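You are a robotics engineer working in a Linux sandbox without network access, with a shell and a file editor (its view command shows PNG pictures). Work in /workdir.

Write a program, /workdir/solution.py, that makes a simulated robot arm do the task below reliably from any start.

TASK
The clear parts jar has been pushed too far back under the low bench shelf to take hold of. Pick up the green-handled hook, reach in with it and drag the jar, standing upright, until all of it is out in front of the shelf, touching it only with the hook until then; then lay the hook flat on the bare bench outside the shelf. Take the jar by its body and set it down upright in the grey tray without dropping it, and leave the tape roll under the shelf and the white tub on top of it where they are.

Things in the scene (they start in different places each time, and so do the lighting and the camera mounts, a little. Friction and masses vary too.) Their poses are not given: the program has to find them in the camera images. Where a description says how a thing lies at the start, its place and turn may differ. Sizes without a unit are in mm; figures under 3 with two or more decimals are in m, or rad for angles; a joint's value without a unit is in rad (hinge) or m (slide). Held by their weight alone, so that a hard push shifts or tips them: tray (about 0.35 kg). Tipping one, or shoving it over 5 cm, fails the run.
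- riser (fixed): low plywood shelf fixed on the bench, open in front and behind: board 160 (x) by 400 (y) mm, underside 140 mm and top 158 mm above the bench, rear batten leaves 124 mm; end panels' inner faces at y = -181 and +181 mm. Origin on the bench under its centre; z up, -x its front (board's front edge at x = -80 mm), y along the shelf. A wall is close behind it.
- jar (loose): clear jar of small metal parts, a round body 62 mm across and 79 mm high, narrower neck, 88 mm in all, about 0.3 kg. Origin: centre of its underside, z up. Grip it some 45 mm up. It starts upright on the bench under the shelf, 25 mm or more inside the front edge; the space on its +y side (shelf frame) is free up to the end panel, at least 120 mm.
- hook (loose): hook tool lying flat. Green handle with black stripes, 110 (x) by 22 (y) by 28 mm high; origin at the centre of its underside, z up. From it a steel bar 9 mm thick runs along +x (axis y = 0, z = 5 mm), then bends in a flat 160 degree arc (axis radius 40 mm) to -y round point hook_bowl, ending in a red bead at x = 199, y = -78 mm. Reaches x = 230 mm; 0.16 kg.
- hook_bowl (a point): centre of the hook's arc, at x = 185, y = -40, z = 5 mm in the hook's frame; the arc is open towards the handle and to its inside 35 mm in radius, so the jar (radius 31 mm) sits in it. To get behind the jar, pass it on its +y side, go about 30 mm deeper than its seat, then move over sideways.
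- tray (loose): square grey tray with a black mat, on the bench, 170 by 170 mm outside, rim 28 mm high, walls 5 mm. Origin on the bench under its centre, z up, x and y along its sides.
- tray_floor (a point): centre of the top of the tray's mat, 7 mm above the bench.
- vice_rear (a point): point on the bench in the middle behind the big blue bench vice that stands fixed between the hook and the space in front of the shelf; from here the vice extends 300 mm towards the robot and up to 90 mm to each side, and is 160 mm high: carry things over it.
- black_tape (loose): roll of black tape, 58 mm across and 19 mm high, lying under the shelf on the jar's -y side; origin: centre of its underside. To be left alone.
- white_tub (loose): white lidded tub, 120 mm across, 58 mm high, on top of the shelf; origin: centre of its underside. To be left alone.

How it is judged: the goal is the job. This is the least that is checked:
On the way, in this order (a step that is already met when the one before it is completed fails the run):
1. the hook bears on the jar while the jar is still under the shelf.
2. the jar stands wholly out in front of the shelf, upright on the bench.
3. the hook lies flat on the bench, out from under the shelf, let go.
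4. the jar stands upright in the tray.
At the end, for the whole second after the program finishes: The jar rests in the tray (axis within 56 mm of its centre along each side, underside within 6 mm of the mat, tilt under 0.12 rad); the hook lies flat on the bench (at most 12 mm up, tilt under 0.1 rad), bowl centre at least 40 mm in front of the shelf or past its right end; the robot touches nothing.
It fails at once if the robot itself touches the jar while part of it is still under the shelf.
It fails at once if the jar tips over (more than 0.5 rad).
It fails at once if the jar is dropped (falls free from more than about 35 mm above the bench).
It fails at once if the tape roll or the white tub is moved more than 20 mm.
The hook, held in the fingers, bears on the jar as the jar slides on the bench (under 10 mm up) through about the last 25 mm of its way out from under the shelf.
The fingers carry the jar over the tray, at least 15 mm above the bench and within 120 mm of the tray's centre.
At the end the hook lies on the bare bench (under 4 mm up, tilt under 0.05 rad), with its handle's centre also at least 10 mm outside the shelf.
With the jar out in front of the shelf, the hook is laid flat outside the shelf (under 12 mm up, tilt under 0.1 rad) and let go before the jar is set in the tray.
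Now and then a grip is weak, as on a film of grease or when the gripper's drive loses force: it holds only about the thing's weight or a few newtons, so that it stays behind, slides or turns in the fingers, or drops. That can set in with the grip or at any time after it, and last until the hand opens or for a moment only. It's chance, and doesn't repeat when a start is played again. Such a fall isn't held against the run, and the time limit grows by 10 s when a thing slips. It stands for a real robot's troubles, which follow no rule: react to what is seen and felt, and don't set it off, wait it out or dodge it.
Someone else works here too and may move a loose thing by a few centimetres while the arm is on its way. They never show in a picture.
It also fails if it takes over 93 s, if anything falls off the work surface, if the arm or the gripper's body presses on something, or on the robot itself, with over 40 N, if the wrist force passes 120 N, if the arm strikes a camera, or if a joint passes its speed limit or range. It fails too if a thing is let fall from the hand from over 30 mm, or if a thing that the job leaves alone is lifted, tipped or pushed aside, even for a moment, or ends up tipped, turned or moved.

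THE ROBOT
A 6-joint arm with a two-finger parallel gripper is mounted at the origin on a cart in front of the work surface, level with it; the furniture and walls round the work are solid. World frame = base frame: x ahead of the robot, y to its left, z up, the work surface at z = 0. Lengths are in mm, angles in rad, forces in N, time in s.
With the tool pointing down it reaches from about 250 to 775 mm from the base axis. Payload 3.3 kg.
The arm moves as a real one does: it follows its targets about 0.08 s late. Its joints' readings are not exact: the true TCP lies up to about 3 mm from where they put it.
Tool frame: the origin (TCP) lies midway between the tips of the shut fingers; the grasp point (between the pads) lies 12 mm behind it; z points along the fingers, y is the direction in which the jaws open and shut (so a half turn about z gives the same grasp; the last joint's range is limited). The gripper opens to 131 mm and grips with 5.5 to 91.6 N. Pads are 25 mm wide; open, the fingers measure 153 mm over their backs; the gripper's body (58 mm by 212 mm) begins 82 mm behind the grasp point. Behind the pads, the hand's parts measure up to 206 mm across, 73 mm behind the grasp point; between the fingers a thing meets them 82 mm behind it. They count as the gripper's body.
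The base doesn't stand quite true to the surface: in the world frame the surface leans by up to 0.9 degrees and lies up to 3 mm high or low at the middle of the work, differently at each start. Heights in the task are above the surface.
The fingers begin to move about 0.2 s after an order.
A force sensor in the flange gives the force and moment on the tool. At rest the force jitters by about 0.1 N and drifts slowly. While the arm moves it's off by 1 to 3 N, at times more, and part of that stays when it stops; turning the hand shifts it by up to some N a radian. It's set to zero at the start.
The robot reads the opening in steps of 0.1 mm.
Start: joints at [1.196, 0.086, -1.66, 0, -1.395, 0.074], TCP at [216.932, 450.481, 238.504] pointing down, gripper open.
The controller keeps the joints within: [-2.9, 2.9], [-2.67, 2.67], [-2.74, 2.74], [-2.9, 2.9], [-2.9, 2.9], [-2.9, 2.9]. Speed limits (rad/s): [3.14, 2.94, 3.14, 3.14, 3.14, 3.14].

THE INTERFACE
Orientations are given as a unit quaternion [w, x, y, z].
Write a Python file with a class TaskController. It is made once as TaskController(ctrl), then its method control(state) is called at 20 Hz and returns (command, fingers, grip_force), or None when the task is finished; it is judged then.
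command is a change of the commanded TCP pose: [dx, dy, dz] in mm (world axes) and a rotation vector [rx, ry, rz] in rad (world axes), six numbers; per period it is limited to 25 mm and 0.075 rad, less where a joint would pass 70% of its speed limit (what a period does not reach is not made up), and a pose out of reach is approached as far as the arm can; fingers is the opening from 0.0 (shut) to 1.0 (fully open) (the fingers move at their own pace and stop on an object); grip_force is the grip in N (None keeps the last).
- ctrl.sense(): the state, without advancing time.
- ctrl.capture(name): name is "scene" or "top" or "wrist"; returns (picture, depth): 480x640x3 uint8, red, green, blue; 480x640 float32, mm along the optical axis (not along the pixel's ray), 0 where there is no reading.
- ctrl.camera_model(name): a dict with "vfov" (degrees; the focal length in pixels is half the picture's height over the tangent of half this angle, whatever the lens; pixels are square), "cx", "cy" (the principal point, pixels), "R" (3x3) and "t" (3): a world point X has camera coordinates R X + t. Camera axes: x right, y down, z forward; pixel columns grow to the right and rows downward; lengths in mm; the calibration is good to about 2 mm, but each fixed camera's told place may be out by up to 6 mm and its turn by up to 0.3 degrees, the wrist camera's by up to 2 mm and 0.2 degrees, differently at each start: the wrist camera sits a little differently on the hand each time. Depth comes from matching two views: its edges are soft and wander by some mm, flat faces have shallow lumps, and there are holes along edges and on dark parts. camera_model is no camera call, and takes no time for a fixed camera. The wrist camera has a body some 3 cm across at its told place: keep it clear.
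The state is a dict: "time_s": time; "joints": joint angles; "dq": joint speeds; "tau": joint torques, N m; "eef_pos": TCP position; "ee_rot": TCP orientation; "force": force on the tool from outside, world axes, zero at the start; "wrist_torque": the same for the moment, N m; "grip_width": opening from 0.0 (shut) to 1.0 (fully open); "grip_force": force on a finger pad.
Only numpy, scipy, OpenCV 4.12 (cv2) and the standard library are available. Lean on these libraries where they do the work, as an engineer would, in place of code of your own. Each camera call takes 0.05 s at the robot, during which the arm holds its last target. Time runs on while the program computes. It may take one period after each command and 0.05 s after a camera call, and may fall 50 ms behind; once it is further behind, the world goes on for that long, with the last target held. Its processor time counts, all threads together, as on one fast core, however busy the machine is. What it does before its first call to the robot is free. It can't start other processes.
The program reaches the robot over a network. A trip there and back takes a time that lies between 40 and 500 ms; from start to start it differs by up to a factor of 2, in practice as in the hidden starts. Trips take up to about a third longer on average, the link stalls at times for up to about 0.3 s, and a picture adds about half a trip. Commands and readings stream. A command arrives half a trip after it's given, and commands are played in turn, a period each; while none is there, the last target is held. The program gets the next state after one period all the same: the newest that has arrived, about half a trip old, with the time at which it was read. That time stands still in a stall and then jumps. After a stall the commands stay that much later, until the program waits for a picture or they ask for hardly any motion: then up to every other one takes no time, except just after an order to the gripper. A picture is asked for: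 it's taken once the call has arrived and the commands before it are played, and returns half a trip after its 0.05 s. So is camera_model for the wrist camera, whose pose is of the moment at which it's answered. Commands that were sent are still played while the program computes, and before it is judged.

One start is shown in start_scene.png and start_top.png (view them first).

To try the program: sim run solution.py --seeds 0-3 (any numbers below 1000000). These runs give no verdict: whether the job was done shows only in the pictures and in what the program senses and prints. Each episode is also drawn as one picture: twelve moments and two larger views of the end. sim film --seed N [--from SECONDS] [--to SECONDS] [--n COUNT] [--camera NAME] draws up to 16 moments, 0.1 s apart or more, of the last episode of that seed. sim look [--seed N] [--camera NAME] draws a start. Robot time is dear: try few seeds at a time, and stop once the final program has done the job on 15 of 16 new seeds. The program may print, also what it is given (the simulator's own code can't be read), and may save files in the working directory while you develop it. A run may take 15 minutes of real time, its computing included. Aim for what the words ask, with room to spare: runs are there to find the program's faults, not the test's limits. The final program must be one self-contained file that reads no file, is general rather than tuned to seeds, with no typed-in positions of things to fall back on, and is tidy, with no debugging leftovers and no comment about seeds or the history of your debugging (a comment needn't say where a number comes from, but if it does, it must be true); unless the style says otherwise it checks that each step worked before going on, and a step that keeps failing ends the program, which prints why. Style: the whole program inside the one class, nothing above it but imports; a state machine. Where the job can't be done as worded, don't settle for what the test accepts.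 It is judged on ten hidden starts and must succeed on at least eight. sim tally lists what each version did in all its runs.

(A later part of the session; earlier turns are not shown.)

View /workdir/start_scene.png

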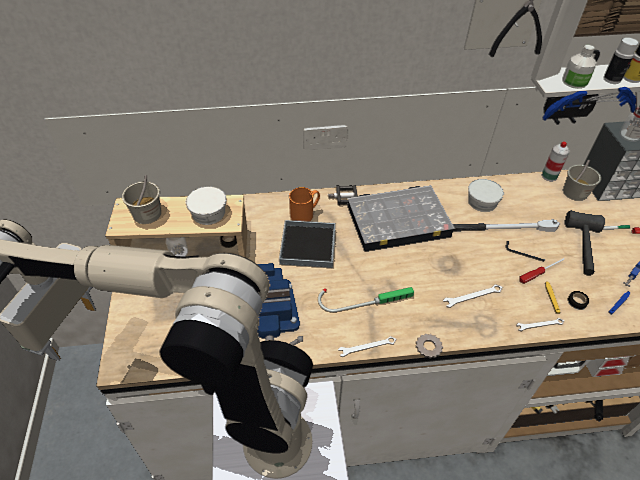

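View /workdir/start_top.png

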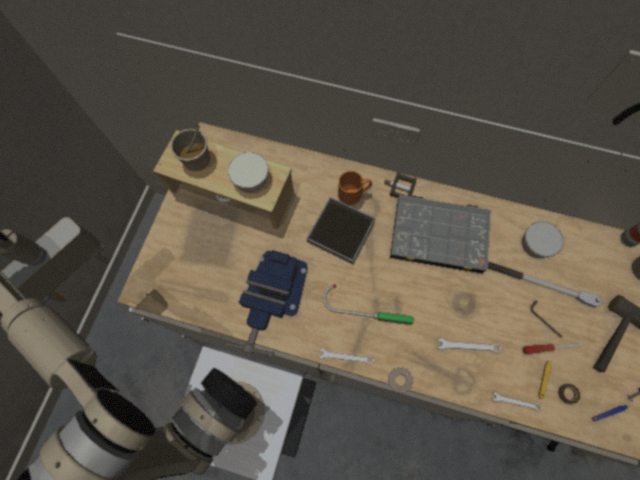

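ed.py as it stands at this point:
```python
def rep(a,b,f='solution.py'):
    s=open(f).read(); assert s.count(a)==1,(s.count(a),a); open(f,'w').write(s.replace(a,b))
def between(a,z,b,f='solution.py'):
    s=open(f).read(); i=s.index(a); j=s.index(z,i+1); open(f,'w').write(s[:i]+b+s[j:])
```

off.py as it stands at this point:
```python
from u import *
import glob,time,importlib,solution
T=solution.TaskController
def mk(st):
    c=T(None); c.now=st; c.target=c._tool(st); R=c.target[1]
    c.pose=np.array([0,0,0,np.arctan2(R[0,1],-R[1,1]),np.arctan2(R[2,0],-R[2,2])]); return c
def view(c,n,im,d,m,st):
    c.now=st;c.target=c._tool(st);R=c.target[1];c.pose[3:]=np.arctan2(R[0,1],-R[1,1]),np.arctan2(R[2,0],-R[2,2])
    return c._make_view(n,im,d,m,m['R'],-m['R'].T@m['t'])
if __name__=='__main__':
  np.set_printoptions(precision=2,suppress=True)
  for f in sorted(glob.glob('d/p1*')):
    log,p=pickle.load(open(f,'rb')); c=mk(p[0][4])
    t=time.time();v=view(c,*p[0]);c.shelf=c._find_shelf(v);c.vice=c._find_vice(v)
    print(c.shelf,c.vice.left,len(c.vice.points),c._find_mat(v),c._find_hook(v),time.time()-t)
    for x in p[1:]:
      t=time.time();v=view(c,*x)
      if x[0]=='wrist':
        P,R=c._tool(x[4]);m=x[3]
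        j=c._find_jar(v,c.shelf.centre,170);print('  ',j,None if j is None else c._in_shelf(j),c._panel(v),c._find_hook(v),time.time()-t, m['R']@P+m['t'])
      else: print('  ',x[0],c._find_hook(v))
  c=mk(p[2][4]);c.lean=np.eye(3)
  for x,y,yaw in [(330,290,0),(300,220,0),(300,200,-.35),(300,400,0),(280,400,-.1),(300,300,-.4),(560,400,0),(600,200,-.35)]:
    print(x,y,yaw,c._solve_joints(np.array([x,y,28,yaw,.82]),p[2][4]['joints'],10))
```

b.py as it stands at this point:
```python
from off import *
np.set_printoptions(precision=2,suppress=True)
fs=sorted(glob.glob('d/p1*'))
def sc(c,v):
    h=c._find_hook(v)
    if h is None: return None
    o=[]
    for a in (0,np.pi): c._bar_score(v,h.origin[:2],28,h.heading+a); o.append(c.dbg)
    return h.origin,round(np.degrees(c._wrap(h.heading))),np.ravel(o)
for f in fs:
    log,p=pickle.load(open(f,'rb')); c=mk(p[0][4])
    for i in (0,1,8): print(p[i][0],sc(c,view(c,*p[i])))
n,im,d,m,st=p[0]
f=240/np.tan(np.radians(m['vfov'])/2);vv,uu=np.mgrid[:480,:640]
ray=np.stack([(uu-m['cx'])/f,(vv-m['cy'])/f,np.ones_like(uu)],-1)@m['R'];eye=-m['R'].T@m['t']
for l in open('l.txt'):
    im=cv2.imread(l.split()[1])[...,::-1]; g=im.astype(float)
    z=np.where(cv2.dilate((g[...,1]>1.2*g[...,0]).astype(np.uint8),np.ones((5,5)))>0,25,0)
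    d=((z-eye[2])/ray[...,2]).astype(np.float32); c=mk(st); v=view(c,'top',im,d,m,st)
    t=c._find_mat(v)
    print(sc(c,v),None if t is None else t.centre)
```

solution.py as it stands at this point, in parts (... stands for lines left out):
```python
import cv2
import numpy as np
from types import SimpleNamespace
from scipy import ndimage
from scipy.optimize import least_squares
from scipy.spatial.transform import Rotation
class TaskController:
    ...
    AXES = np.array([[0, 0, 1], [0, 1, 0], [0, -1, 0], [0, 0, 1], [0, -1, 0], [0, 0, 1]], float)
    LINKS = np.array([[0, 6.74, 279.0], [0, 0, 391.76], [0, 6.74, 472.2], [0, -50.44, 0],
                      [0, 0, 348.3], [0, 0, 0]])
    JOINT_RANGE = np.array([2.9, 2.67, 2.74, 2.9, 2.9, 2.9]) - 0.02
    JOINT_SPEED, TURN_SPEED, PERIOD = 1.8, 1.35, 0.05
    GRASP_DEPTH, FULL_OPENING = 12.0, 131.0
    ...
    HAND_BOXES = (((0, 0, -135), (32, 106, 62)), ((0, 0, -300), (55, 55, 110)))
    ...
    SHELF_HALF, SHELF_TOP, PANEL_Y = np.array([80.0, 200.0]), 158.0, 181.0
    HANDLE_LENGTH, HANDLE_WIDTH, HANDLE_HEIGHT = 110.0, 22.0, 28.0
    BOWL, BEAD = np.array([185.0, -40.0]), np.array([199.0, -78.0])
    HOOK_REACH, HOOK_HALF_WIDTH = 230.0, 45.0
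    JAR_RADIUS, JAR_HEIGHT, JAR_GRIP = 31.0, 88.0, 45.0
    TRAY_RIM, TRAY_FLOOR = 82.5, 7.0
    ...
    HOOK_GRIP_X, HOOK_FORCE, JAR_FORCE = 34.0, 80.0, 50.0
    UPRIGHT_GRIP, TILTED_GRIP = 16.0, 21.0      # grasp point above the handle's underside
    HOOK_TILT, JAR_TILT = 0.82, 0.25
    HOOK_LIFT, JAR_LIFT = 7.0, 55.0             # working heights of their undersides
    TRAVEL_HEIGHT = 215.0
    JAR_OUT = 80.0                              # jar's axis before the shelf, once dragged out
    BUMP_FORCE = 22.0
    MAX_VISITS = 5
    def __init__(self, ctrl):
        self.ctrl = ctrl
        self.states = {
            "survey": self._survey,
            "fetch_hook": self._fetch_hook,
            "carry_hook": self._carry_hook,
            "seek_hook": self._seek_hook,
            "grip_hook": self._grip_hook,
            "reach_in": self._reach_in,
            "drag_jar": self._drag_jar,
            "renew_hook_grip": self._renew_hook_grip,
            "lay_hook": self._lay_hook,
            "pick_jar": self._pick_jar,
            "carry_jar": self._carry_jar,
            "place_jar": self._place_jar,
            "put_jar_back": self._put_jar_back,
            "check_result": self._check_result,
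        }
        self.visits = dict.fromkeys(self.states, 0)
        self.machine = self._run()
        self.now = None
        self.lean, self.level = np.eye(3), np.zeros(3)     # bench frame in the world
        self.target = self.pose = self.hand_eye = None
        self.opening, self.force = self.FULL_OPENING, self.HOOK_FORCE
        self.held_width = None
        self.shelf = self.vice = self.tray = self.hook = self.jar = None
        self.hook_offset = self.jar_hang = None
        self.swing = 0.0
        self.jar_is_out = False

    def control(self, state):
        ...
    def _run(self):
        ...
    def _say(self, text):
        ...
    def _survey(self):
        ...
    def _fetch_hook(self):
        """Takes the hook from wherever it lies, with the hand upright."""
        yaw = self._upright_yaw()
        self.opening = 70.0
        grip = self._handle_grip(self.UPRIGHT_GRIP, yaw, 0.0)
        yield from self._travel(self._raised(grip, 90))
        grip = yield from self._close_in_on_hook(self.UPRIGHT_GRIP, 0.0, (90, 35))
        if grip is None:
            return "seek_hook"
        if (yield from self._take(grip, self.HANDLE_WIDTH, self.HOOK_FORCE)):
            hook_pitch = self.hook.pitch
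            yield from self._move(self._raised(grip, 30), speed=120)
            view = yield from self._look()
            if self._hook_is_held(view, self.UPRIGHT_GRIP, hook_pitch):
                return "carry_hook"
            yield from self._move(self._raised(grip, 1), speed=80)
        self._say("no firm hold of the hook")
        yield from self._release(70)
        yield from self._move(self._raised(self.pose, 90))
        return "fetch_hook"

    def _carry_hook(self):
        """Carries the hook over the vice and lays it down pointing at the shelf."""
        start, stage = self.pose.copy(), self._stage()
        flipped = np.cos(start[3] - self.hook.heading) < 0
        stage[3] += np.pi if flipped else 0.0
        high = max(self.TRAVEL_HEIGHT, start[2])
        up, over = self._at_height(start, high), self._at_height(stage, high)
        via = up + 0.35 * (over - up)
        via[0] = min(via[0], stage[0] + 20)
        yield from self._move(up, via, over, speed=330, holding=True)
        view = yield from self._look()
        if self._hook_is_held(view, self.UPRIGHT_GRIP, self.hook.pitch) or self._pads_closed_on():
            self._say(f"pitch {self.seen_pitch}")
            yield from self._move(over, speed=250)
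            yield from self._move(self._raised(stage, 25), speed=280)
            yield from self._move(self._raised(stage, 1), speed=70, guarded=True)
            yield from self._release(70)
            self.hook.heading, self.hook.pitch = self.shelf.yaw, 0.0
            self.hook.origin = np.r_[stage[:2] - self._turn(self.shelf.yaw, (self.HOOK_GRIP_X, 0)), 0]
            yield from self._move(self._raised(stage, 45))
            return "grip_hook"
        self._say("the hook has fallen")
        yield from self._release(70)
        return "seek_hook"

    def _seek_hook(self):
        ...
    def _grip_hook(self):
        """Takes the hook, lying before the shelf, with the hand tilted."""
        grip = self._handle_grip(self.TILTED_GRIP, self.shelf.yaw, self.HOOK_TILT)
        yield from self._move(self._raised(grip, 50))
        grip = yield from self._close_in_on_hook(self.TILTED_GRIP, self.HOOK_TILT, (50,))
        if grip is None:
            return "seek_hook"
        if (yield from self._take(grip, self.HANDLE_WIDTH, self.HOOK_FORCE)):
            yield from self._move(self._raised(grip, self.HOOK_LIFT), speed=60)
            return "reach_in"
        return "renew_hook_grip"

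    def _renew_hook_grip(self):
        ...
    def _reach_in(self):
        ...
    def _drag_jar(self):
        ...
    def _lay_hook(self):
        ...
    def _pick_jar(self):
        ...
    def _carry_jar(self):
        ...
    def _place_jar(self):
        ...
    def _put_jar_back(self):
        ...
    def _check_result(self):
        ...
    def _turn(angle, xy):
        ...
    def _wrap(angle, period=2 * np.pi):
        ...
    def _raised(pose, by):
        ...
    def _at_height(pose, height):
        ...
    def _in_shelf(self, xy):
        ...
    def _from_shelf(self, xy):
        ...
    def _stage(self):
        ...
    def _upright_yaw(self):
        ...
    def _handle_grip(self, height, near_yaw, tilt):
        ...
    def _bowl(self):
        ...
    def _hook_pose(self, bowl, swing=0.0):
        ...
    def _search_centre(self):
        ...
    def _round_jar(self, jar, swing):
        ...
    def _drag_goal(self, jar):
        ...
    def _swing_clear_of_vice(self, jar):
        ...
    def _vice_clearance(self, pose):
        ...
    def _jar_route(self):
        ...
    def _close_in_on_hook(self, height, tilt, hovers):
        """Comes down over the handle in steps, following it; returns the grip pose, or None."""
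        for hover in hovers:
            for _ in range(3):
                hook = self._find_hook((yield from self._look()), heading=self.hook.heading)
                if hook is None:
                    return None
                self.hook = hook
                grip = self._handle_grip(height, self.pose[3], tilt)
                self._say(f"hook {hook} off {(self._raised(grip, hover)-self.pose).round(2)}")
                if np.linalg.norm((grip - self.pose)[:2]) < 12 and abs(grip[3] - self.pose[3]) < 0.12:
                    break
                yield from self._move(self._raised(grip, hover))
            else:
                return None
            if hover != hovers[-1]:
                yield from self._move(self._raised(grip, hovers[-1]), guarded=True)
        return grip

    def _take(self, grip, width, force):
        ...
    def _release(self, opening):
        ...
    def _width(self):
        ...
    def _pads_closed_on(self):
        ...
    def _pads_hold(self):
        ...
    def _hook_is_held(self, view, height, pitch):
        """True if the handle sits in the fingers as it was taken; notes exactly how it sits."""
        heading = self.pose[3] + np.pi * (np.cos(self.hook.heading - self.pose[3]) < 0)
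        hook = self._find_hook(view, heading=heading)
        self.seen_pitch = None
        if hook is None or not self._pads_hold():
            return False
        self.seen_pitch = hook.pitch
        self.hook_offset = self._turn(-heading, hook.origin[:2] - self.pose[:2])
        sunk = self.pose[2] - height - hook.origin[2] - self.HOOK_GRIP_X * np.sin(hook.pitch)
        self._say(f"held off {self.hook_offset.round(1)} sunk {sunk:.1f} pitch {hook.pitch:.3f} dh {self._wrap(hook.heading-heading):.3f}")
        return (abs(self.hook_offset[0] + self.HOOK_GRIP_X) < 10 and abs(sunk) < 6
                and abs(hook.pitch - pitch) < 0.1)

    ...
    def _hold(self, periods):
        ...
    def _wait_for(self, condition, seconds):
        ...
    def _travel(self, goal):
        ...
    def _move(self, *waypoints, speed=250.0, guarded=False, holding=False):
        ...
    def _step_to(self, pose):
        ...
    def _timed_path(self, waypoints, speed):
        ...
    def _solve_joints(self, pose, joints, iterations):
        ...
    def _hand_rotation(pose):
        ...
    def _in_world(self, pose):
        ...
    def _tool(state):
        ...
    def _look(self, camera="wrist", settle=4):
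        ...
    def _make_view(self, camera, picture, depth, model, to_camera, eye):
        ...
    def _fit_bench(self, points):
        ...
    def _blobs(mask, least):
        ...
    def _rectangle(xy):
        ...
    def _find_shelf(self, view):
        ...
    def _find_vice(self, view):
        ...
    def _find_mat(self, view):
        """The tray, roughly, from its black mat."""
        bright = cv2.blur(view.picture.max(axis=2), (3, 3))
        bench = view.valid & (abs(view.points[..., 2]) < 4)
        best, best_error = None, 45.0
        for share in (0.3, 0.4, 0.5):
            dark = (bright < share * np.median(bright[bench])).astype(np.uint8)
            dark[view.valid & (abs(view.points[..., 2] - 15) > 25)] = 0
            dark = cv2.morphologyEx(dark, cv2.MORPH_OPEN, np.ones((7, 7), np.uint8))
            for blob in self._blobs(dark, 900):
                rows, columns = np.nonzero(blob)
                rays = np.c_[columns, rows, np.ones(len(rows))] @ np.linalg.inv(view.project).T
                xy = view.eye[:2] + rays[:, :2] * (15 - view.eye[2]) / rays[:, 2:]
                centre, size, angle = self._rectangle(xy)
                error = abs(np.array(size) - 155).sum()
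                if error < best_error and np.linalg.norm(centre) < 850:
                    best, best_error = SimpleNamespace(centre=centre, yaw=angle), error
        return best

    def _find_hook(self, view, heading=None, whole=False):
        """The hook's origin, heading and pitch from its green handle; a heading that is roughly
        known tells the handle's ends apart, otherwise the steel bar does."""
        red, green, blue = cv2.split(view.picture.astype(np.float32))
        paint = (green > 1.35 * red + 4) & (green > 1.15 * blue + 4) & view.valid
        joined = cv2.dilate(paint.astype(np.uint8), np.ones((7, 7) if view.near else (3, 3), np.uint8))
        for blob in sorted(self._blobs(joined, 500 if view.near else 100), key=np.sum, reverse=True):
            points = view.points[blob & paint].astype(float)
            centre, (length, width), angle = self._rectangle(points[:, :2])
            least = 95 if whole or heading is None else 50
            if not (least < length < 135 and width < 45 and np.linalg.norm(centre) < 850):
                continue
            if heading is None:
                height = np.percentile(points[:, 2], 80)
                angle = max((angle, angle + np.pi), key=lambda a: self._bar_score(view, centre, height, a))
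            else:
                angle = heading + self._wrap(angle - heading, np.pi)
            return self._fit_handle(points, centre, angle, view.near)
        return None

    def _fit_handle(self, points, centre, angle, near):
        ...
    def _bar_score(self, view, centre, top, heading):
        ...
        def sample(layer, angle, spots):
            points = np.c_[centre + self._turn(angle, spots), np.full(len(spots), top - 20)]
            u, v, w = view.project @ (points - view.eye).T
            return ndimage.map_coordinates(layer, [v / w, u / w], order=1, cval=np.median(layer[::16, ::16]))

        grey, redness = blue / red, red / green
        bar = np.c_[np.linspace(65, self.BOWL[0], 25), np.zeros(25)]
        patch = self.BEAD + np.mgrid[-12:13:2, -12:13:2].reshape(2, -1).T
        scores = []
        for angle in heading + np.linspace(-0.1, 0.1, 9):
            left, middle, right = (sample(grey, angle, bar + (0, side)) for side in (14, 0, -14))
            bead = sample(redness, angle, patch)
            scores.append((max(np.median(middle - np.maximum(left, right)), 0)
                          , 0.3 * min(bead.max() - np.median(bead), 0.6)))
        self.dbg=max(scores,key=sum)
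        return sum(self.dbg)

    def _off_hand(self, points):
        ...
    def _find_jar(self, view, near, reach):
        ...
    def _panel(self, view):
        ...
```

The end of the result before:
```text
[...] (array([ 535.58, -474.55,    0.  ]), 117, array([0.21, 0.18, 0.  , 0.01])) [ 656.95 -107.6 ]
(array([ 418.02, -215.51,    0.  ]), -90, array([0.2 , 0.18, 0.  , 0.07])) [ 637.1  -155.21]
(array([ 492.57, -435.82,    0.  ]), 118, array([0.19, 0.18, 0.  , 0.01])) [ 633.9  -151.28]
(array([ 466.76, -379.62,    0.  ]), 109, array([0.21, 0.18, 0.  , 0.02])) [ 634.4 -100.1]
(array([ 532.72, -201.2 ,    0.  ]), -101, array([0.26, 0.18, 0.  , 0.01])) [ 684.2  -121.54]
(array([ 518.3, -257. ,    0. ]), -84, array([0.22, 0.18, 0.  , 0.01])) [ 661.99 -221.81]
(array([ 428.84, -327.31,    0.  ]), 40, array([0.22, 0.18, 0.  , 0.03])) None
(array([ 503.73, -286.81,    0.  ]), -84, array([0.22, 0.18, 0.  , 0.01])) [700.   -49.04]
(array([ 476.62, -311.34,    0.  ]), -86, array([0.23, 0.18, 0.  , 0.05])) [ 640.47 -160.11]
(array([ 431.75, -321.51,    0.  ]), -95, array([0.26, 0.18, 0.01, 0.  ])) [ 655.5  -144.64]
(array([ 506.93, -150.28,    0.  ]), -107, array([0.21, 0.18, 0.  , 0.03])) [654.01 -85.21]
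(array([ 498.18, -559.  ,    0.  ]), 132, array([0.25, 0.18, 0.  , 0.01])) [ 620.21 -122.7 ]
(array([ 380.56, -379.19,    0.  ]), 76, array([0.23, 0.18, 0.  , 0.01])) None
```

```bash
cd /workdir; python3 - <<'E'
from ed import *
rep("bright = cv2.blur(view.picture.max(axis=2), (3, 3))","bright = cv2.blur(view.picture[..., 0], (3, 3))")
rep("for share in (0.3, 0.4, 0.5):","for share in np.arange(0.2, 0.85, 0.1):")
rep("""                if error < best_error and np""","""                error += 200 * abs(1 - cv2.contourArea(cv2.convexHull(xy.astype(np.float32))) / np.prod(size))
                if error < best_error and np""")
rep("SimpleNamespace(centre=centre, yaw=angle), error","SimpleNamespace(centre=centre, yaw=angle, e=error,s=share), error")
rep("None, 45.0","None, 70.0")
E
sed -i 's/print(sc(c,v),None if t is None else t.centre)/print(t)/' b.py; python3 b.py | tail -56 | sed 's/np.float64//g' | cut -c10-130
cat > mkdev.py <<'E'
s=open('solution.py').read()
s+='''
import pickle,os
_Base=TaskController
class TaskController(_Base):
    def __init__(s,c):
        super().__init__(c); s.log=[]; s.pics=[]; np.set_printoptions(precision=2,suppress=True)
    def _make_view(s,camera,picture,depth,model,to_camera,eye):
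        s.pics.append((camera,picture,depth,dict(model,R=to_camera,t=-to_camera@eye),s.now))
        return super()._make_view(camera,picture,depth,model,to_camera,eye)
    def _say(s,t): super()._say(t.replace('np.float64','').replace('array','').replace('namespace',''))
    def control(s,st):
        try: r=super().control(st)
        except Exception:
            import traceback; print(traceback.format_exc()); r=None
        s.log.append((st,s.pose.copy(),s.opening,s.target[0]))
        if r is None or (st['time_s']>88 and not hasattr(s,'dumped')):
            s.dumped=1; n=f"d/r_{int(abs(s.pics[0][3]['t'][0])*1000)}.pkl"; print(n); pickle.dump((s.log,s.pics),open('/workdir/'+n,'wb'))
        return r
'''
open('dev.py','w').write(s)
E
python3 mkdev.py; sim run dev.py --seeds 20-21
```

```text
(centre=array([ 612.95, -188.97]), yaw=(3.012785671674803), e=(6.697231365580589), s=(0.8000000000000003))
(centre=array([ 666.27, -129.32]), yaw=(2.969056167101538), e=(7.042573208414642), s=(0.8000000000000003))
(centre=array([643.64, -79.02]), yaw=(3.0467158087010118), e=(10.78868853174617), s=(0.5000000000000001))
(centre=array([629.1 , -66.11]), yaw=(1.559837019435057), e=(9.804447550435965), s=(0.7000000000000002))
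(centre=array([ 661.25, -182.54]), yaw=(0.16277353766910632), e=(5.781668130833678), s=(0.8000000000000003))
(centre=array([ 645.9 , -118.25]), yaw=(1.8396606814918628), e=(11.360110057340796), s=(0.6000000000000001))
(centre=array([ 612.2 , -158.84]), yaw=(1.4973958787267867), e=(16.006077410401275), s=(0.4000000000000001))
(centre=array([ 638.88, -169.79]), yaw=(0.14113808355232985), e=(4.268866644190436), s=(0.8000000000000003))
(centre=array([ 717.16, -147.33]), yaw=(1.5523230435774529), e=(12.245422203752154), s=(0.7000000000000002))
(centre=array([627.21, -81.08]), yaw=(1.5820758324624398), e=(12.52341825091668), s=(0.6000000000000001))
(centre=array([ 631.24, -194.35]), yaw=(1.7435239783151488), e=(12.73921528862585), s=(0.8000000000000003))
(centre=array([ 648.98, -195.44]), yaw=(0.06657457477953348), e=(5.8218717507535915), s=(0.8000000000000003))
(centre=array([ 673.35, -114.67]), yaw=(1.5908148343334532), e=(9.658575470703672), s=(0.7000000000000002))
(centre=array([ 688.18, -193.62]), yaw=(1.3684076686996163), e=(12.796722553506633), s=(0.6000000000000001))
(centre=array([663.51, -89.59]), yaw=(1.585018987490438), e=(9.135487688789823), s=(0.7000000000000002))
(centre=array([ 602.78, -188.69]), yaw=(1.5833953351558168), e=(8.489073186497256), s=(0.4000000000000001))
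(centre=array([ 618.28, -164.67]), yaw=(2.944533113993816), e=(8.262956118510711), s=(0.8000000000000003))
(centre=array([ 618.04, -147.2 ]), yaw=(1.5663764114917467), e=(7.8336781583296595), s=(0.8000000000000003))
(centre=array([ 631.86, -161.91]), yaw=(1.7513684524640318), e=(6.2519119178777425), s=(0.5000000000000001))
(centre=array([663.09, -96.97]), yaw=(1.488332076272811), e=(15.657917128676353), s=(0.8000000000000003))
(centre=array([674.85, -63.69]), yaw=(1.6420260405808613), e=(7.470444607126474), s=(0.7000000000000002))
(centre=array([667.83, -90.74]), yaw=(1.7448081379480282), e=(9.217065715540517), s=(0.7000000000000002))
(centre=array([ 667.97, -106.78]), yaw=(3.091921237150398), e=(9.106348252377966), s=(0.7000000000000002))
(centre=array([ 602.62, -173.74]), yaw=(1.6852946518379741), e=(6.137594681214195), s=(0.6000000000000001))
(centre=array([ 676.06, -203.78]), yaw=(1.7428820066896284), e=(7.094823226057718), s=(0.6000000000000001))
(centre=array([ 576.26, -214.76]), yaw=(1.750031112833135), e=(7.450497925154308), s=(0.7000000000000002))
(centre=array([ 662.87, -153.01]), yaw=(0.09713637894852392), e=(9.194078849766537), s=(0.7000000000000002))
(centre=array([637.48, -79.97]), yaw=(1.6087089965271022), e=(7.726515358119148), s=(0.8000000000000003))
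(centre=array([ 610.39, -198.39]), yaw=(1.4916770066019505), e=(7.9300529920479645), s=(0.7000000000000002))
(centre=array([ 646.2 , -207.72]), yaw=(0.07276100644562508), e=(9.417771841844864), s=(0.8000000000000003))
(centre=array([ 628.82, -136.58]), yaw=(1.5262207359433138), e=(11.031544224234061), s=(0.8000000000000003))
(centre=array([ 704.94, -156.92]), yaw=(3.1280511452370128), e=(11.729772544363268), s=(0.8000000000000003))
(centre=array([ 684.38, -194.64]), yaw=(1.7800029269521318), e=(8.190303247708055), s=(0.7000000000000002))
(centre=array([ 674.64, -152.23]), yaw=(1.4113639244503764), e=(12.114535100009288), s=(0.8000000000000003))
(centre=array([ 679.61, -126.21]), yaw=(1.512820774602471), e=(10.384054741794358), s=(0.7000000000000002))
(centre=array([ 675.92, -197.69]), yaw=(1.5153634276532242), e=(9.488770942466427), s=(0.7000000000000002))
(centre=array([ 591.84, -166.04]), yaw=(3.0217452113721017), e=(11.24662437819669), s=(0.8000000000000003))
(centre=array([ 638.84, -200.25]), yaw=(1.7037703235780204), e=(7.1176658374541955), s=(0.8000000000000003))
(centre=array([ 648.9 , -141.27]), yaw=(1.7976485662818062), e=(7.615685201272321), s=(0.7000000000000002))
(centre=array([ 631.17, -215.11]), yaw=(1.581891555238871), e=(7.078825236627522), s=(0.5000000000000001))
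(centre=array([ 617.05, -175.88]), yaw=(1.428257686825294), e=(8.813971027733736), s=(0.5000000000000001))
(centre=array([ 678.3 , -156.25]), yaw=(1.4465659872132073), e=(15.021311433630231), s=(0.7000000000000002))
(centre=array([ 653.69, -107.56]), yaw=(1.4063993927043053), e=(10.433987969794924), s=(0.6000000000000001))
(centre=array([ 657.62, -106.51]), yaw=(0.04413978950632653), e=(7.007924252893574), s=(0.7000000000000002))
(centre=array([ 640.54, -153.79]), yaw=(1.3930347182479061), e=(11.352527849037319), s=(0.7000000000000002))
(centre=array([ 636.2 , -152.14]), yaw=(1.3946423354399324), e=(11.677392539828737), s=(0.7000000000000002))
(centre=array([ 635.78, -100.2 ]), yaw=(1.4406889233196205), e=(10.913379557315645), s=(0.6000000000000001))
(centre=array([ 684.03, -121.29]), yaw=(1.7335702639381665), e=(12.438820031949547), s=(0.5000000000000001))
(centre=array([ 662.95, -221.34]), yaw=(1.5709845520930135), e=(6.334938772216268), s=(0.6000000000000001))
(centre=array([687.26, -87.79]), yaw=(1.423281304012372), e=(9.986567718608375), s=(0.8000000000000003))
(centre=array([700.14, -48.83]), yaw=(1.4859754450242), e=(7.1894313107723775), s=(0.6000000000000001))
(centre=array([ 640.53, -159.61]), yaw=(3.107933226888391), e=(7.959665114229898), s=(0.5000000000000001))
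(centre=array([ 658.53, -144.  ]), yaw=(1.707432719353854), e=(7.458700607203696), s=(0.7000000000000002))
(centre=array([656.81, -85.66]), yaw=(1.4533079126707975), e=(12.642005297995336), s=(0.7000000000000002))
(centre=array([ 622.27, -119.57]), yaw=(1.6382324674765842), e=(8.937410485651455), s=(0.8000000000000003))
(centre=array([ 686.81, -141.6 ]), yaw=(1.5339626783902287), e=(11.264926734999232), s=(0.6000000000000001))
seed 20: ran (16.18 s, 0.07 s of it while the program computed)
  peaks (forces smoothed over 0.04 s; joint_speed as a share of its limit): {'wrist_N': 5.52, 'joint_speed': 0.41}; upsets: ['hook was moved 26 mm at 2.7 s']
  printed:
      0.0 s  survey
      0.2 s  fetch_hook
      3.7 s  hook (origin=([ 430.88, -449.81,    0.22]), heading=(2.328591057861918), pitch=(-0.0010614680603549395)) off [-19.78  20.74  -3.55  -0.     0.  ]
      4.5 s  hook (origin=([ 430.65, -449.66,    0.24]), heading=(2.3221155066927754), pitch=(-0.0021024431876483464)) off [ 0.02  0.28 -0.07 -0.01  0.  ]
      5.4 s  hook (origin=([ 430.6 , -450.24,    0.24]), heading=(2.330598780539466), pitch=(-0.0003439735812333413)) off [-0.26 -0.76  0.08  0.01  0.  ]
      7.7 s  held off [-37.2  -1.2] sunk -3.8 pitch -0.009 dh 0.006
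      7.7 s  carry_hook
     11.9 s  held off [29.4  2. ] sunk -1.7 pitch 0.000 dh 0.001
     11.9 s  pitch 0.0001383061985775632
     14.8 s  grip_hook
     14.8 s  giving up in grip_hook: the pose [405.57 293.09  69.21   0.6    0.67] is out of reach
    d/r_255570.pkl
seed 21: stopped at 10.82 s: the force at the wrist passed 120 N (10.82 s, 0.08 s of it while the program computed)
  peaks (forces smoothed over 0.04 s; joint_speed as a share of its limit): {'wrist_N': 125.28, 'joint_speed': 0.36}
  printed:
      0.0 s  survey
      0.1 s  fetch_hook
      3.5 s  hook (origin=([ 440.88, -304.34,    0.31]), heading=(4.4730378582518), pitch=(0.0002407467109615895)) off [-4.63 -5.44  7.96 -0.    0.  ]
      4.3 s  hook (origin=([ 440.83, -305.01,    0.35]), heading=(4.469556005158259), pitch=(-0.0010161519721280307)) off [-0.16 -0.64  0.29 -0.    0.  ]
      6.3 s  held off [ 32.3 166.9] sunk 34.4 pitch -0.119 dh 0.335
      6.9 s  no firm hold of the hook
      8.1 s  fetch_hook
      8.8 s  hook (origin=([ 440.74, -304.19,    0.3 ]), heading=(4.47126597227448), pitch=(-0.0007974644693764281)) off [-0.06  0.75 -0.47  0.    0.  ]
      9.7 s  hook (origin=([ 586.29, -402.14,    4.43]), heading=(4.804143884378732), pitch=(-0.22358655104174469)) off [156.71 -97.91   0.44   0.33   0.  ]
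seed 20 drawn, picture: /workdir/pics/film_7_20.png
seed 21 drawn, picture: /workdir/pics/film_7_21.png
2 run
```

```bash
cd /workdir; cat > b.py <<'E'
from off import *
np.set_printoptions(precision=2,suppress=True)
log,p=pickle.load(open('d/r_255570.pkl','rb'))
c=mk(log[-1][0]);q=log[-1][0]['joints'];print(q,log[-1][1])
for ps in np.linspace(log[-1][1],[405,293,71,0.03,.82],20): q=c._solve_joints(ps,q,2);print(ps,q)
for st,pose,o,t in log:
  if 6<st['time_s']<8: print(st['time_s'],round(o),round(st['grip_width']*131,1),round(st['grip_force'],1),st['force'],st['wrist_torque'],st['eef_pos']-t)
ims=[x[1][...,::-1] for x in p[2:6]]
log,p=pickle.load(open('d/p1_283672.pkl','rb'));ims+=[p[8][1][...,::-1],p[7][1][...,::-1]]
cv2.imwrite('m.png',np.vstack([np.hstack(ims[:3]),np.hstack(ims[3:])]))
E
python3 b.py; sim film --seed 21 --from 4 --to 10.8 --n 12 --camera wrist
```

View /workdir/m.png

View /workdir/pics/film_7_21.png

```text
[ 0.71  0.28 -1.89 -0.01 -0.97 -2.46] [405.57 293.09  61.     3.18   0.  ]
[405.57 293.09  61.     3.18   0.  ] [ 0.7   0.27 -1.88 -0.   -0.99 -2.48]
[405.54 293.09  61.53   3.01   0.04] [ 0.68  0.29 -1.85  0.04 -1.03 -2.35]
[405.51 293.08  62.05   2.85   0.09] [ 0.65  0.31 -1.82  0.08 -1.06 -2.23]
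[405.48 293.08  62.58   2.68   0.13] [ 0.62  0.32 -1.81  0.13 -1.08 -2.12]
[405.45 293.07  63.11   2.51   0.17] [ 0.59  0.32 -1.8   0.18 -1.08 -2.02]
[405.42 293.07  63.63   2.35   0.22] [ 0.56  0.31 -1.82  0.24 -1.07 -1.91]
[405.39 293.06  64.16   2.18   0.26] [ 0.52  0.29 -1.84  0.3  -1.05 -1.81]
[405.36 293.06  64.68   2.02   0.3 ] [ 0.49  0.27 -1.88  0.36 -1.01 -1.72]
[405.33 293.05  65.21   1.85   0.35] [ 0.47  0.23 -1.92  0.42 -0.96 -1.62]
[405.3  293.05  65.74   1.69   0.39] [ 0.45  0.19 -1.98  0.48 -0.89 -1.53]
[405.27 293.04  66.26   1.52   0.43] [ 0.44  0.14 -2.05  0.53 -0.81 -1.43]
[405.24 293.04  66.79   1.35   0.47] [ 0.44  0.09 -2.12  0.58 -0.72 -1.32]
[405.21 293.03  67.32   1.19   0.52] [ 0.46  0.03 -2.19  0.62 -0.61 -1.19]
[405.18 293.03  67.84   1.02   0.56] [ 0.5  -0.02 -2.27  0.62 -0.47 -1.02]
[405.15 293.02  68.37   0.86   0.6 ] [ 0.58 -0.07 -2.35  0.51 -0.32 -0.72]
[405.12 293.02  68.89   0.69   0.65] [ 0.72 -0.11 -2.46 -0.08 -0.13  0.1 ]
[405.09 293.01  69.42   0.53   0.69] [ 0.54 -0.17 -2.62 -2.08 -0.03  2.09]
[405.06 293.01  69.95   0.36   0.73] [ 0.96 -1.15 -2.81 -1.03 -0.58  1.64]
[405.03 293.    70.47   0.2    0.78] [ 0.89 -0.   -2.57 -1.86 -0.45  2.41]
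[405.   293.    71.     0.03   0.82] [ 1.03  0.07 -2.5  -1.5  -0.66  2.3 ]
6.0167 36 70.0 0.0 [ 4.3  -4.3   0.55] [-0.06 -0.05  0.11] [-0.31  1.62 -1.44]
6.0667 36 70.0 0.0 [ 4.52 -3.78  0.44] [-0.04 -0.05  0.11] [-0.29  1.59 -1.46]
6.1167 33 70.0 0.0 [ 4.24 -3.41  0.3 ] [-0.05 -0.05  0.11] [-0.27  1.6  -1.46]
6.1583 30 70.0 0.0 [ 4.23 -3.59  0.35] [-0.03 -0.03  0.11] [-0.28  1.61 -1.46]
6.2167 27 70.0 0.0 [ 4.51 -3.82  0.26] [-0.04 -0.05  0.12] [-0.29  1.6  -1.46]
6.2667 24 67.3 0.0 [ 4.38 -3.63  0.42] [-0.03 -0.04  0.11] [-0.31  1.57 -1.46]
6.3167 21 58.9 0.0 [ 4.3  -3.79  0.63] [-0.03 -0.03  0.12] [-0.35  1.5  -1.43]
6.3667 18 48.4 0.0 [ 4.14 -3.65  0.4 ] [-0.02 -0.03  0.1 ] [-0.39  1.49 -1.45]
6.375 15 46.6 0.0 [ 4.43 -3.78  0.31] [-0.03 -0.03  0.12] [-0.4   1.46 -1.44]
6.375 12 46.6 0.0 [ 4.43 -3.78  0.31] [-0.03 -0.03  0.12] [-0.4   1.46 -1.44]
6.375 0 46.6 0.0 [ 4.43 -3.78  0.31] [-0.03 -0.03  0.12] [-0.4   1.46 -1.44]
6.375 0 46.6 0.0 [ 4.43 -3.78  0.31] [-0.03 -0.03  0.12] [-0.4   1.46 -1.44]
6.6167 0 23.5 0.0 [ 4.02 -3.78  0.21] [-0.05 -0.03  0.12] [-0.06  1.14 -0.45]
6.6583 0 22.0 0.1 [ 3.94 -3.9  -0.04] [-0.06 -0.01  0.1 ] [-0.02  1.09 -0.3 ]
6.7167 0 21.8 35.3 [ 4.38 -3.85 -1.1 ] [-0.03 -0.04  0.11] [ 0.01  1.06 -0.2 ]
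6.7667 0 21.8 35.5 [ 4.53 -3.8  -1.11] [-0.05 -0.04  0.13] [ 0.01  1.08 -0.19]
6.8167 0 21.8 35.5 [ 4.26 -3.75 -1.32] [-0.02 -0.03  0.11] [ 0.01  1.05 -0.17]
6.8667 0 21.6 80.0 [ 4.23 -4.   -1.32] [-0.03 -0.03  0.11] [ 0.06  1.02 -0.95]
6.9167 0 21.6 80.0 [ 4.44 -3.94 -1.48] [-0.03 -0.02  0.12] [ 0.08  1.   -3.91]
6.9667 0 21.6 80.0 [ 4.02 -4.04 -1.35] [-0.03 -0.03  0.12] [ 0.13  0.99 -9.07]
7.0 0 21.6 80.0 [ 4.22 -3.98 -0.99] [-0.03 -0.02  0.12] [  0.21   0.96 -15.04]
7.0583 0 21.6 80.0 [ 4.49 -4.15 -1.06] [-0.03 -0.02  0.11] [  0.28   0.92 -21.01]
7.1167 0 21.6 80.0 [ 4.38 -3.94 -1.25] [-0.03 -0.03  0.12] [  0.34   0.9  -26.16]
7.1667 0 21.6 80.0 [ 4.33 -3.91 -1.31] [-0.03 -0.04  0.11] [  0.33   0.83 -29.13]
7.2167 0 21.6 80.0 [ 4.31 -3.58 -1.45] [-0.03 -0.02  0.1 ] [  0.28   0.67 -29.78]
7.2667 0 21.6 80.0 [ 3.91 -3.29 -3.04] [-0.01 -0.02  0.12] [  0.5    0.28 -28.84]
7.3167 0 21.6 80.0 [ 4.45 -3.44 -4.32] [-0.05 -0.06  0.1 ] [  0.55   0.07 -26.  ]
7.3667 0 21.6 80.0 [ 3.96 -3.56 -2.61] [ 0.   -0.01  0.11] [  0.09   0.4  -20.91]
7.4167 0 21.6 80.0 [ 4.37 -3.05 -1.43] [-0.    0.    0.11] [  0.07   0.33 -14.29]
7.4583 0 21.6 80.0 [ 4.31 -2.77 -0.32] [-0.01 -0.02  0.11] [ 0.5  -0.07 -8.77]
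7.7583 0 21.6 80.0 [ 4.56 -3.84 -1.78] [-0.02 -0.03  0.11] [ 1.6  -1.1   1.48]
7.8083 0 21.6 80.0 [ 4.58 -3.86 -1.64] [-0.04 -0.05  0.11] [ 1.58 -1.06 -2.15]
7.8583 0 21.6 80.0 [ 4.53 -3.41 -1.66] [-0.05 -0.05  0.12] [ 1.33 -0.8  -8.82]
7.9083 0 21.6 80.0 [ 5.   -4.02 -1.2 ] [-0.06 -0.06  0.12] [  0.82  -0.26 -18.71]
7.9583 0 21.6 80.0 [ 4.36 -3.41 -2.48] [-0.04 -0.05  0.12] [ -0.19   0.74 -31.41]
picture: /workdir/pics/part_0_21.png
```

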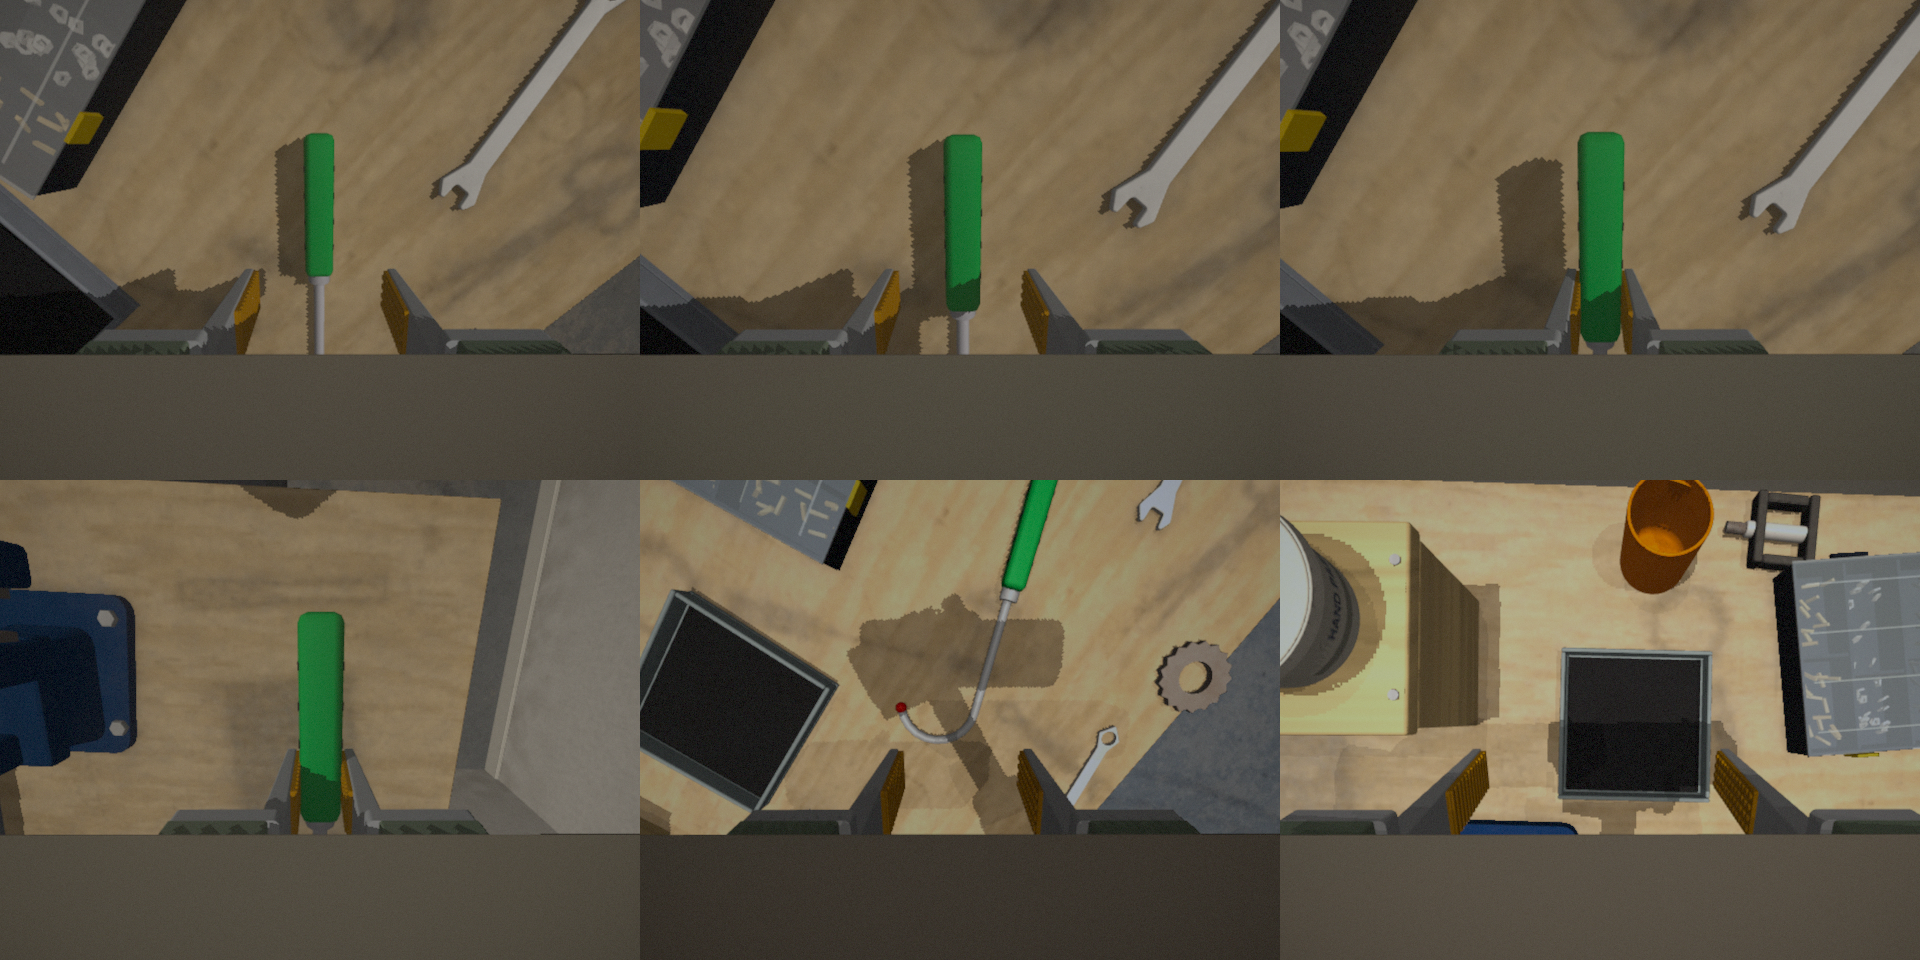

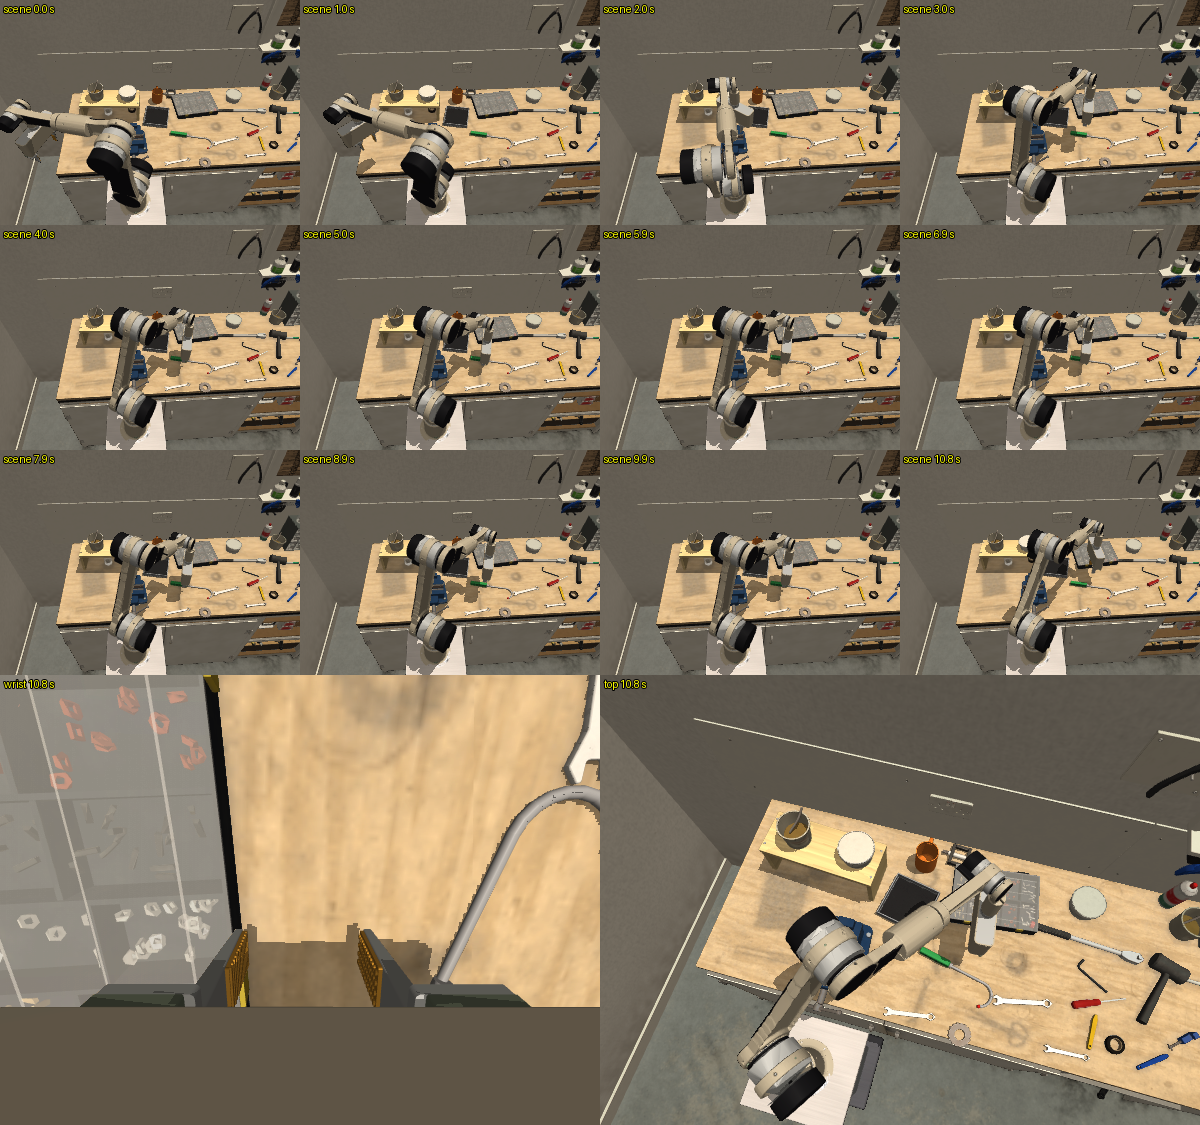

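```bash
cd /workdir; python3 - <<'E'
from ed import *
between("        red, green, blue = cv2.split(view.picture.astype(np.float32))\n        paint","            points = view.points[blob & paint]",'''        red, green, blue = cv2.split(cv2.medianBlur(view.picture, 3).astype(np.float32))
        paint = (green > 1.35 * red + 9) & (green > 1.15 * blue + 6) & view.valid
        joined = cv2.morphologyEx(paint.astype(np.uint8), cv2.MORPH_CLOSE, np.ones((5, 5), np.uint8))
        for blob in sorted(self._blobs(joined, 400 if view.near else 100), key=np.sum, reverse=True):
''')
rep("""            scores.append((max(np.median(middle - np.maximum(left, right)), 0)
                          , 0.3 * min(bead.max() - np.median(bead), 0.6)))
        self.dbg=max(scores,key=sum)
        return sum(self.dbg)
""","""            scores.append(max(np.median(middle - np.maximum(left, right)), 0)
                          + 0.2 * min(bead.max() - np.median(bead), 0.6))
        return max(scores)
""")
rep(", e=error,s=share","")
rep("""                yield from self._move(self._raised(grip, hover))
""","""                yield from self._travel(self._raised(grip, hover))
""")
rep("""        flipped = np.cos(start[3] - self.hook.heading) < 0
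        stage[3] += np.pi if flipped else 0.0
""","""        stage[3] += self.hook_turn
""")
rep("""        heading = self.pose[3] + np.pi * (np.cos(self.hook.heading - self.pose[3]) < 0)
""","""        heading = self.pose[3] - self.hook_turn
""")
rep("""            hook_pitch = self.hook.pitch
""","""            hook_pitch = self.hook.pitch
            self.hook_turn = np.pi if np.cos(grip[3] - self.hook.heading) < 0 else 0.0
""")
rep("""        grip = self._handle_grip(self.TILTED_GRIP, self.shelf.yaw, self.HOOK_TILT)
        yield from self._move(self._raised(grip, 50))
""","""        self.hook_turn = 0.0
        hover = self._raised(self._handle_grip(self.TILTED_GRIP, self.shelf.yaw, self.HOOK_TILT), 50)
        # Turn first, then tilt: tilting straight away from the base would lock the wrist.
        yield from self._move(np.r_[hover[:4], self.pose[4]], hover)
""")
rep("        self.swing = 0.0\n","        self.swing = self.hook_turn = 0.0\n")
rep("""pickle.dump((s.log,s.pics),open('/workdir/'+n,'wb'))""","""pickle.dump((s.log,s.pics),open('/workdir/'+n,'wb'))""",'mkdev.py')
E
python3 mkdev.py; sim run dev.py --seeds 20-21
```

```text
seed 20: stopped at 63.99 s: the program stopped with an error, or used up its computing time (63.99 s, 0.07 s of it while the program computed)
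  peaks (forces smoothed over 0.04 s; joint_speed as a share of its limit): {'wrist_N': 41.84, 'joint_speed': 0.59}; upsets: ['hook was moved 26 mm at 2.7 s']
  printed:
    Traceback (most recent call last):
      File "/workdir/dev.py", line 803, in control
        s.dumped=1; n=f"d/r_{int(abs(s.pics[0][3]['t'][0])*1000)}.pkl"; print(n); pickle.dump((s.log,s.pics),open('/workdir/'+n,'wb'))
                                                                                  ~~~~~~~~~~~^^^^^^^^^^^^^^^^^^^^^^^^^^^^^^^^^^^^^^^^^
    OSError: [Errno 27] File too large
      0.0 s  survey
      0.2 s  fetch_hook
      3.7 s  hook (origin=([ 431.19, -450.14,    0.22]), heading=(2.3272111095770667), pitch=(-0.0005791200023861613)) off [-18.95  20.9   -3.54  -0.01   0.  ]
      4.5 s  hook (origin=([ 430.91, -449.  ,    0.25]), heading=(2.325155966508563), pitch=(-0.00225144400529506)) off [-0.14  1.17 -0.08 -0.    0.  ]
      5.4 s  hook (origin=([ 430.34, -449.98,    0.24]), heading=(2.33013402529991), pitch=(2.9885633556110456e-05)) off [-0.7  -1.07  0.07  0.    0.  ]
      7.7 s  held off [-37.6  -1.2] sunk -3.8 pitch -0.009 dh 0.004
      7.7 s  carry_hook
      8.2 s  the grip gave way
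      8.8 s  held off [-35.5  -0.8] sunk 4.5 pitch 0.011 dh 0.008
      8.8 s  pitch 0.011433362784558048
     14.5 s  grip_hook
     18.5 s  seek_hook
     22.5 s  seek_hook
     23.6 s  fetch_hook
     26.2 s  hook (origin=([371.17, 293.6 ,   0.19]), heading=(0.03849935855164763), pitch=(-0.0010901865070068377)) off [ 0.76  1.8  -2.72 -0.05  0.  ]
     27.2 s  hook (origin=([372.01, 293.49,   0.22]), heading=(0.03062422798326879), pitch=(0.0008407770856648567)) off [ 0.85 -0.38  0.39 -0.01  0.  ]
     29.2 s  held off [-31.3   2.1] sunk -3.3 pitch 0.005 dh -0.020
     29.2 s  carry_hook
     30.6 s  held off [-32.6   0.6] sunk -1.1 pitch 0.001 dh -0.005
     30.6 s  pitch 0.0005289894700500308
     33.4 s  grip_hook
     35.1 s  seek_hook
     39.2 s  seek_hook
     40.3 s  fetch_hook
     42.9 s  hook (origin=([370.73, 293.13,   0.28]), heading=(0.04049845378824667), pitch=(-0.0009830851581514608)) off [ 0.55  2.19 -3.05 -0.05  0.  ]
     43.8 s  hook (origin=([371.23, 292.82,   0.21]), heading=(0.03556489958803325), pitch=(0.0009161973270348717)) off [ 0.55 -0.48  0.26 -0.    0.  ]
     45.8 s  held off [-31.3   1.8] sunk -3.3 pitch 0.006 dh -0.005
     45.8 s  carry_hook
     47.1 s  held off [-32.7   0.8] sunk 0.2 pitch -0.001 dh -0.021
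     47.1 s  pitch -0.0007351465263334663
     49.9 s  grip_hook
     51.6 s  seek_hook
     53.2 s  fetch_hook
     54.5 s  hook (origin=([370.99, 292.66,   0.16]), heading=(6.320146262709218), pitch=(-0.0013461469583437708)) off [ 1.43 16.3   2.21  0.09  0.  ]
     55.2 s  hook (origin=([370.98, 292.88,   0.21]), heading=(6.32118791341413), pitch=(0.0005611272445386515)) off [-0.02  0.31 -0.35  0.    0.  ]
     56.1 s  hook (origin=([371.83, 292.58,   0.24]), heading=(6.320844471002115), pitch=(0.0015737293829799232)) off [ 0.83 -0.31  0.13 -0.    0.  ]
     58.2 s  held off [-31.6   2.2] sunk -3.4 pitch 0.007 dh -0.020
     58.2 s  carry_hook
     59.5 s  pitch None
     62.3 s  grip_hook
     64.0 s  giving up in seek_hook: this step keeps failing
    d/r_255570.pkl
seed 21: ran (49.77 s, 0.13 s of it while the program computed)
  peaks (forces smoothed over 0.04 s; joint_speed as a share of its limit): {'wrist_N': 21.42, 'joint_speed': 0.59}
  printed:
      0.0 s  survey
      0.1 s  fetch_hook
      3.5 s  hook (origin=([ 440.83, -304.31,    0.31]), heading=(4.475659531167106), pitch=(-0.00027877966332824)) off [-4.29 -5.54  7.96  0.    0.  ]
      4.3 s  hook (origin=([ 440.94, -305.04,    0.35]), heading=(4.4663561498829685), pitch=(-0.0012031209249112327)) off [-0.19 -0.65  0.29 -0.01  0.  ]
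      6.3 s  held off [-32.7   2.3] sunk -3.8 pitch -0.000 dh -0.013
      6.3 s  carry_hook
      9.6 s  pitch None
     12.6 s  grip_hook
     14.2 s  seek_hook
     18.2 s  seek_hook
     19.2 s  fetch_hook
     21.8 s  hook (origin=([334.63, 302.76,   0.3 ]), heading=(6.212833308549871), pitch=(-0.0009733904627295542)) off [-5.37 -3.71 -0.87 -0.03  0.  ]
     22.6 s  hook (origin=([335.33, 302.3 ,   0.33]), heading=(6.2120265900217895), pitch=(-0.0007511971134418222)) off [ 0.69 -0.47  0.36 -0.    0.  ]
     24.7 s  held off [-31.8   2.5] sunk -3.4 pitch 0.005 dh -0.013
     24.7 s  carry_hook
     25.9 s  held off [-33.2   1.4] sunk -0.0 pitch -0.004 dh -0.018
     25.9 s  pitch -0.003854160298263268
     28.8 s  grip_hook
     30.3 s  seek_hook
     31.9 s  fetch_hook
     33.1 s  hook (origin=([335.95, 302.56,   0.32]), heading=(6.20650045809825), pitch=(-0.0017650085708320973)) off [-10.67  -3.91   2.08  -0.05   0.  ]
     34.0 s  hook (origin=([335.99, 302.27,   0.37]), heading=(6.219420638722895), pitch=(2.0014822897357675e-05)) off [ 0.07  0.19 -0.12  0.01  0.  ]
     36.6 s  no firm hold of the hook
     37.8 s  fetch_hook
     38.4 s  hook (origin=([335.21, 302.8 ,   0.33]), heading=(6.216025868573264), pitch=(-0.00031114839035897314)) off [-0.81  0.38 -0.32 -0.    0.  ]
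     39.3 s  hook (origin=([335.89, 302.75,   0.34]), heading=(6.222219278419492), pitch=(-0.000890553845881549)) off [0.69 0.17 0.32 0.01 0.  ]
     41.9 s  no firm hold of the hook
     43.0 s  fetch_hook
     43.7 s  hook (origin=([335.33, 303.39,   0.34]), heading=(6.218587047612241), pitch=(-0.00038166398595618396)) off [-0.54  0.44 -0.25 -0.    0.  ]
     44.6 s  hook (origin=([335.84, 303.15,   0.29]), heading=(6.2207324101347306), pitch=(0.0012405155060768137)) off [ 0.52 -0.15  0.23  0.    0.  ]
     47.2 s  no firm hold of the hook
     48.4 s  giving up in fetch_hook: this step keeps failing
    d/r_287992.pkl
seed 20 drawn, picture: /workdir/pics/film_9_20.png
seed 21 drawn, picture: /workdir/pics/film_9_21.png
2 run
```

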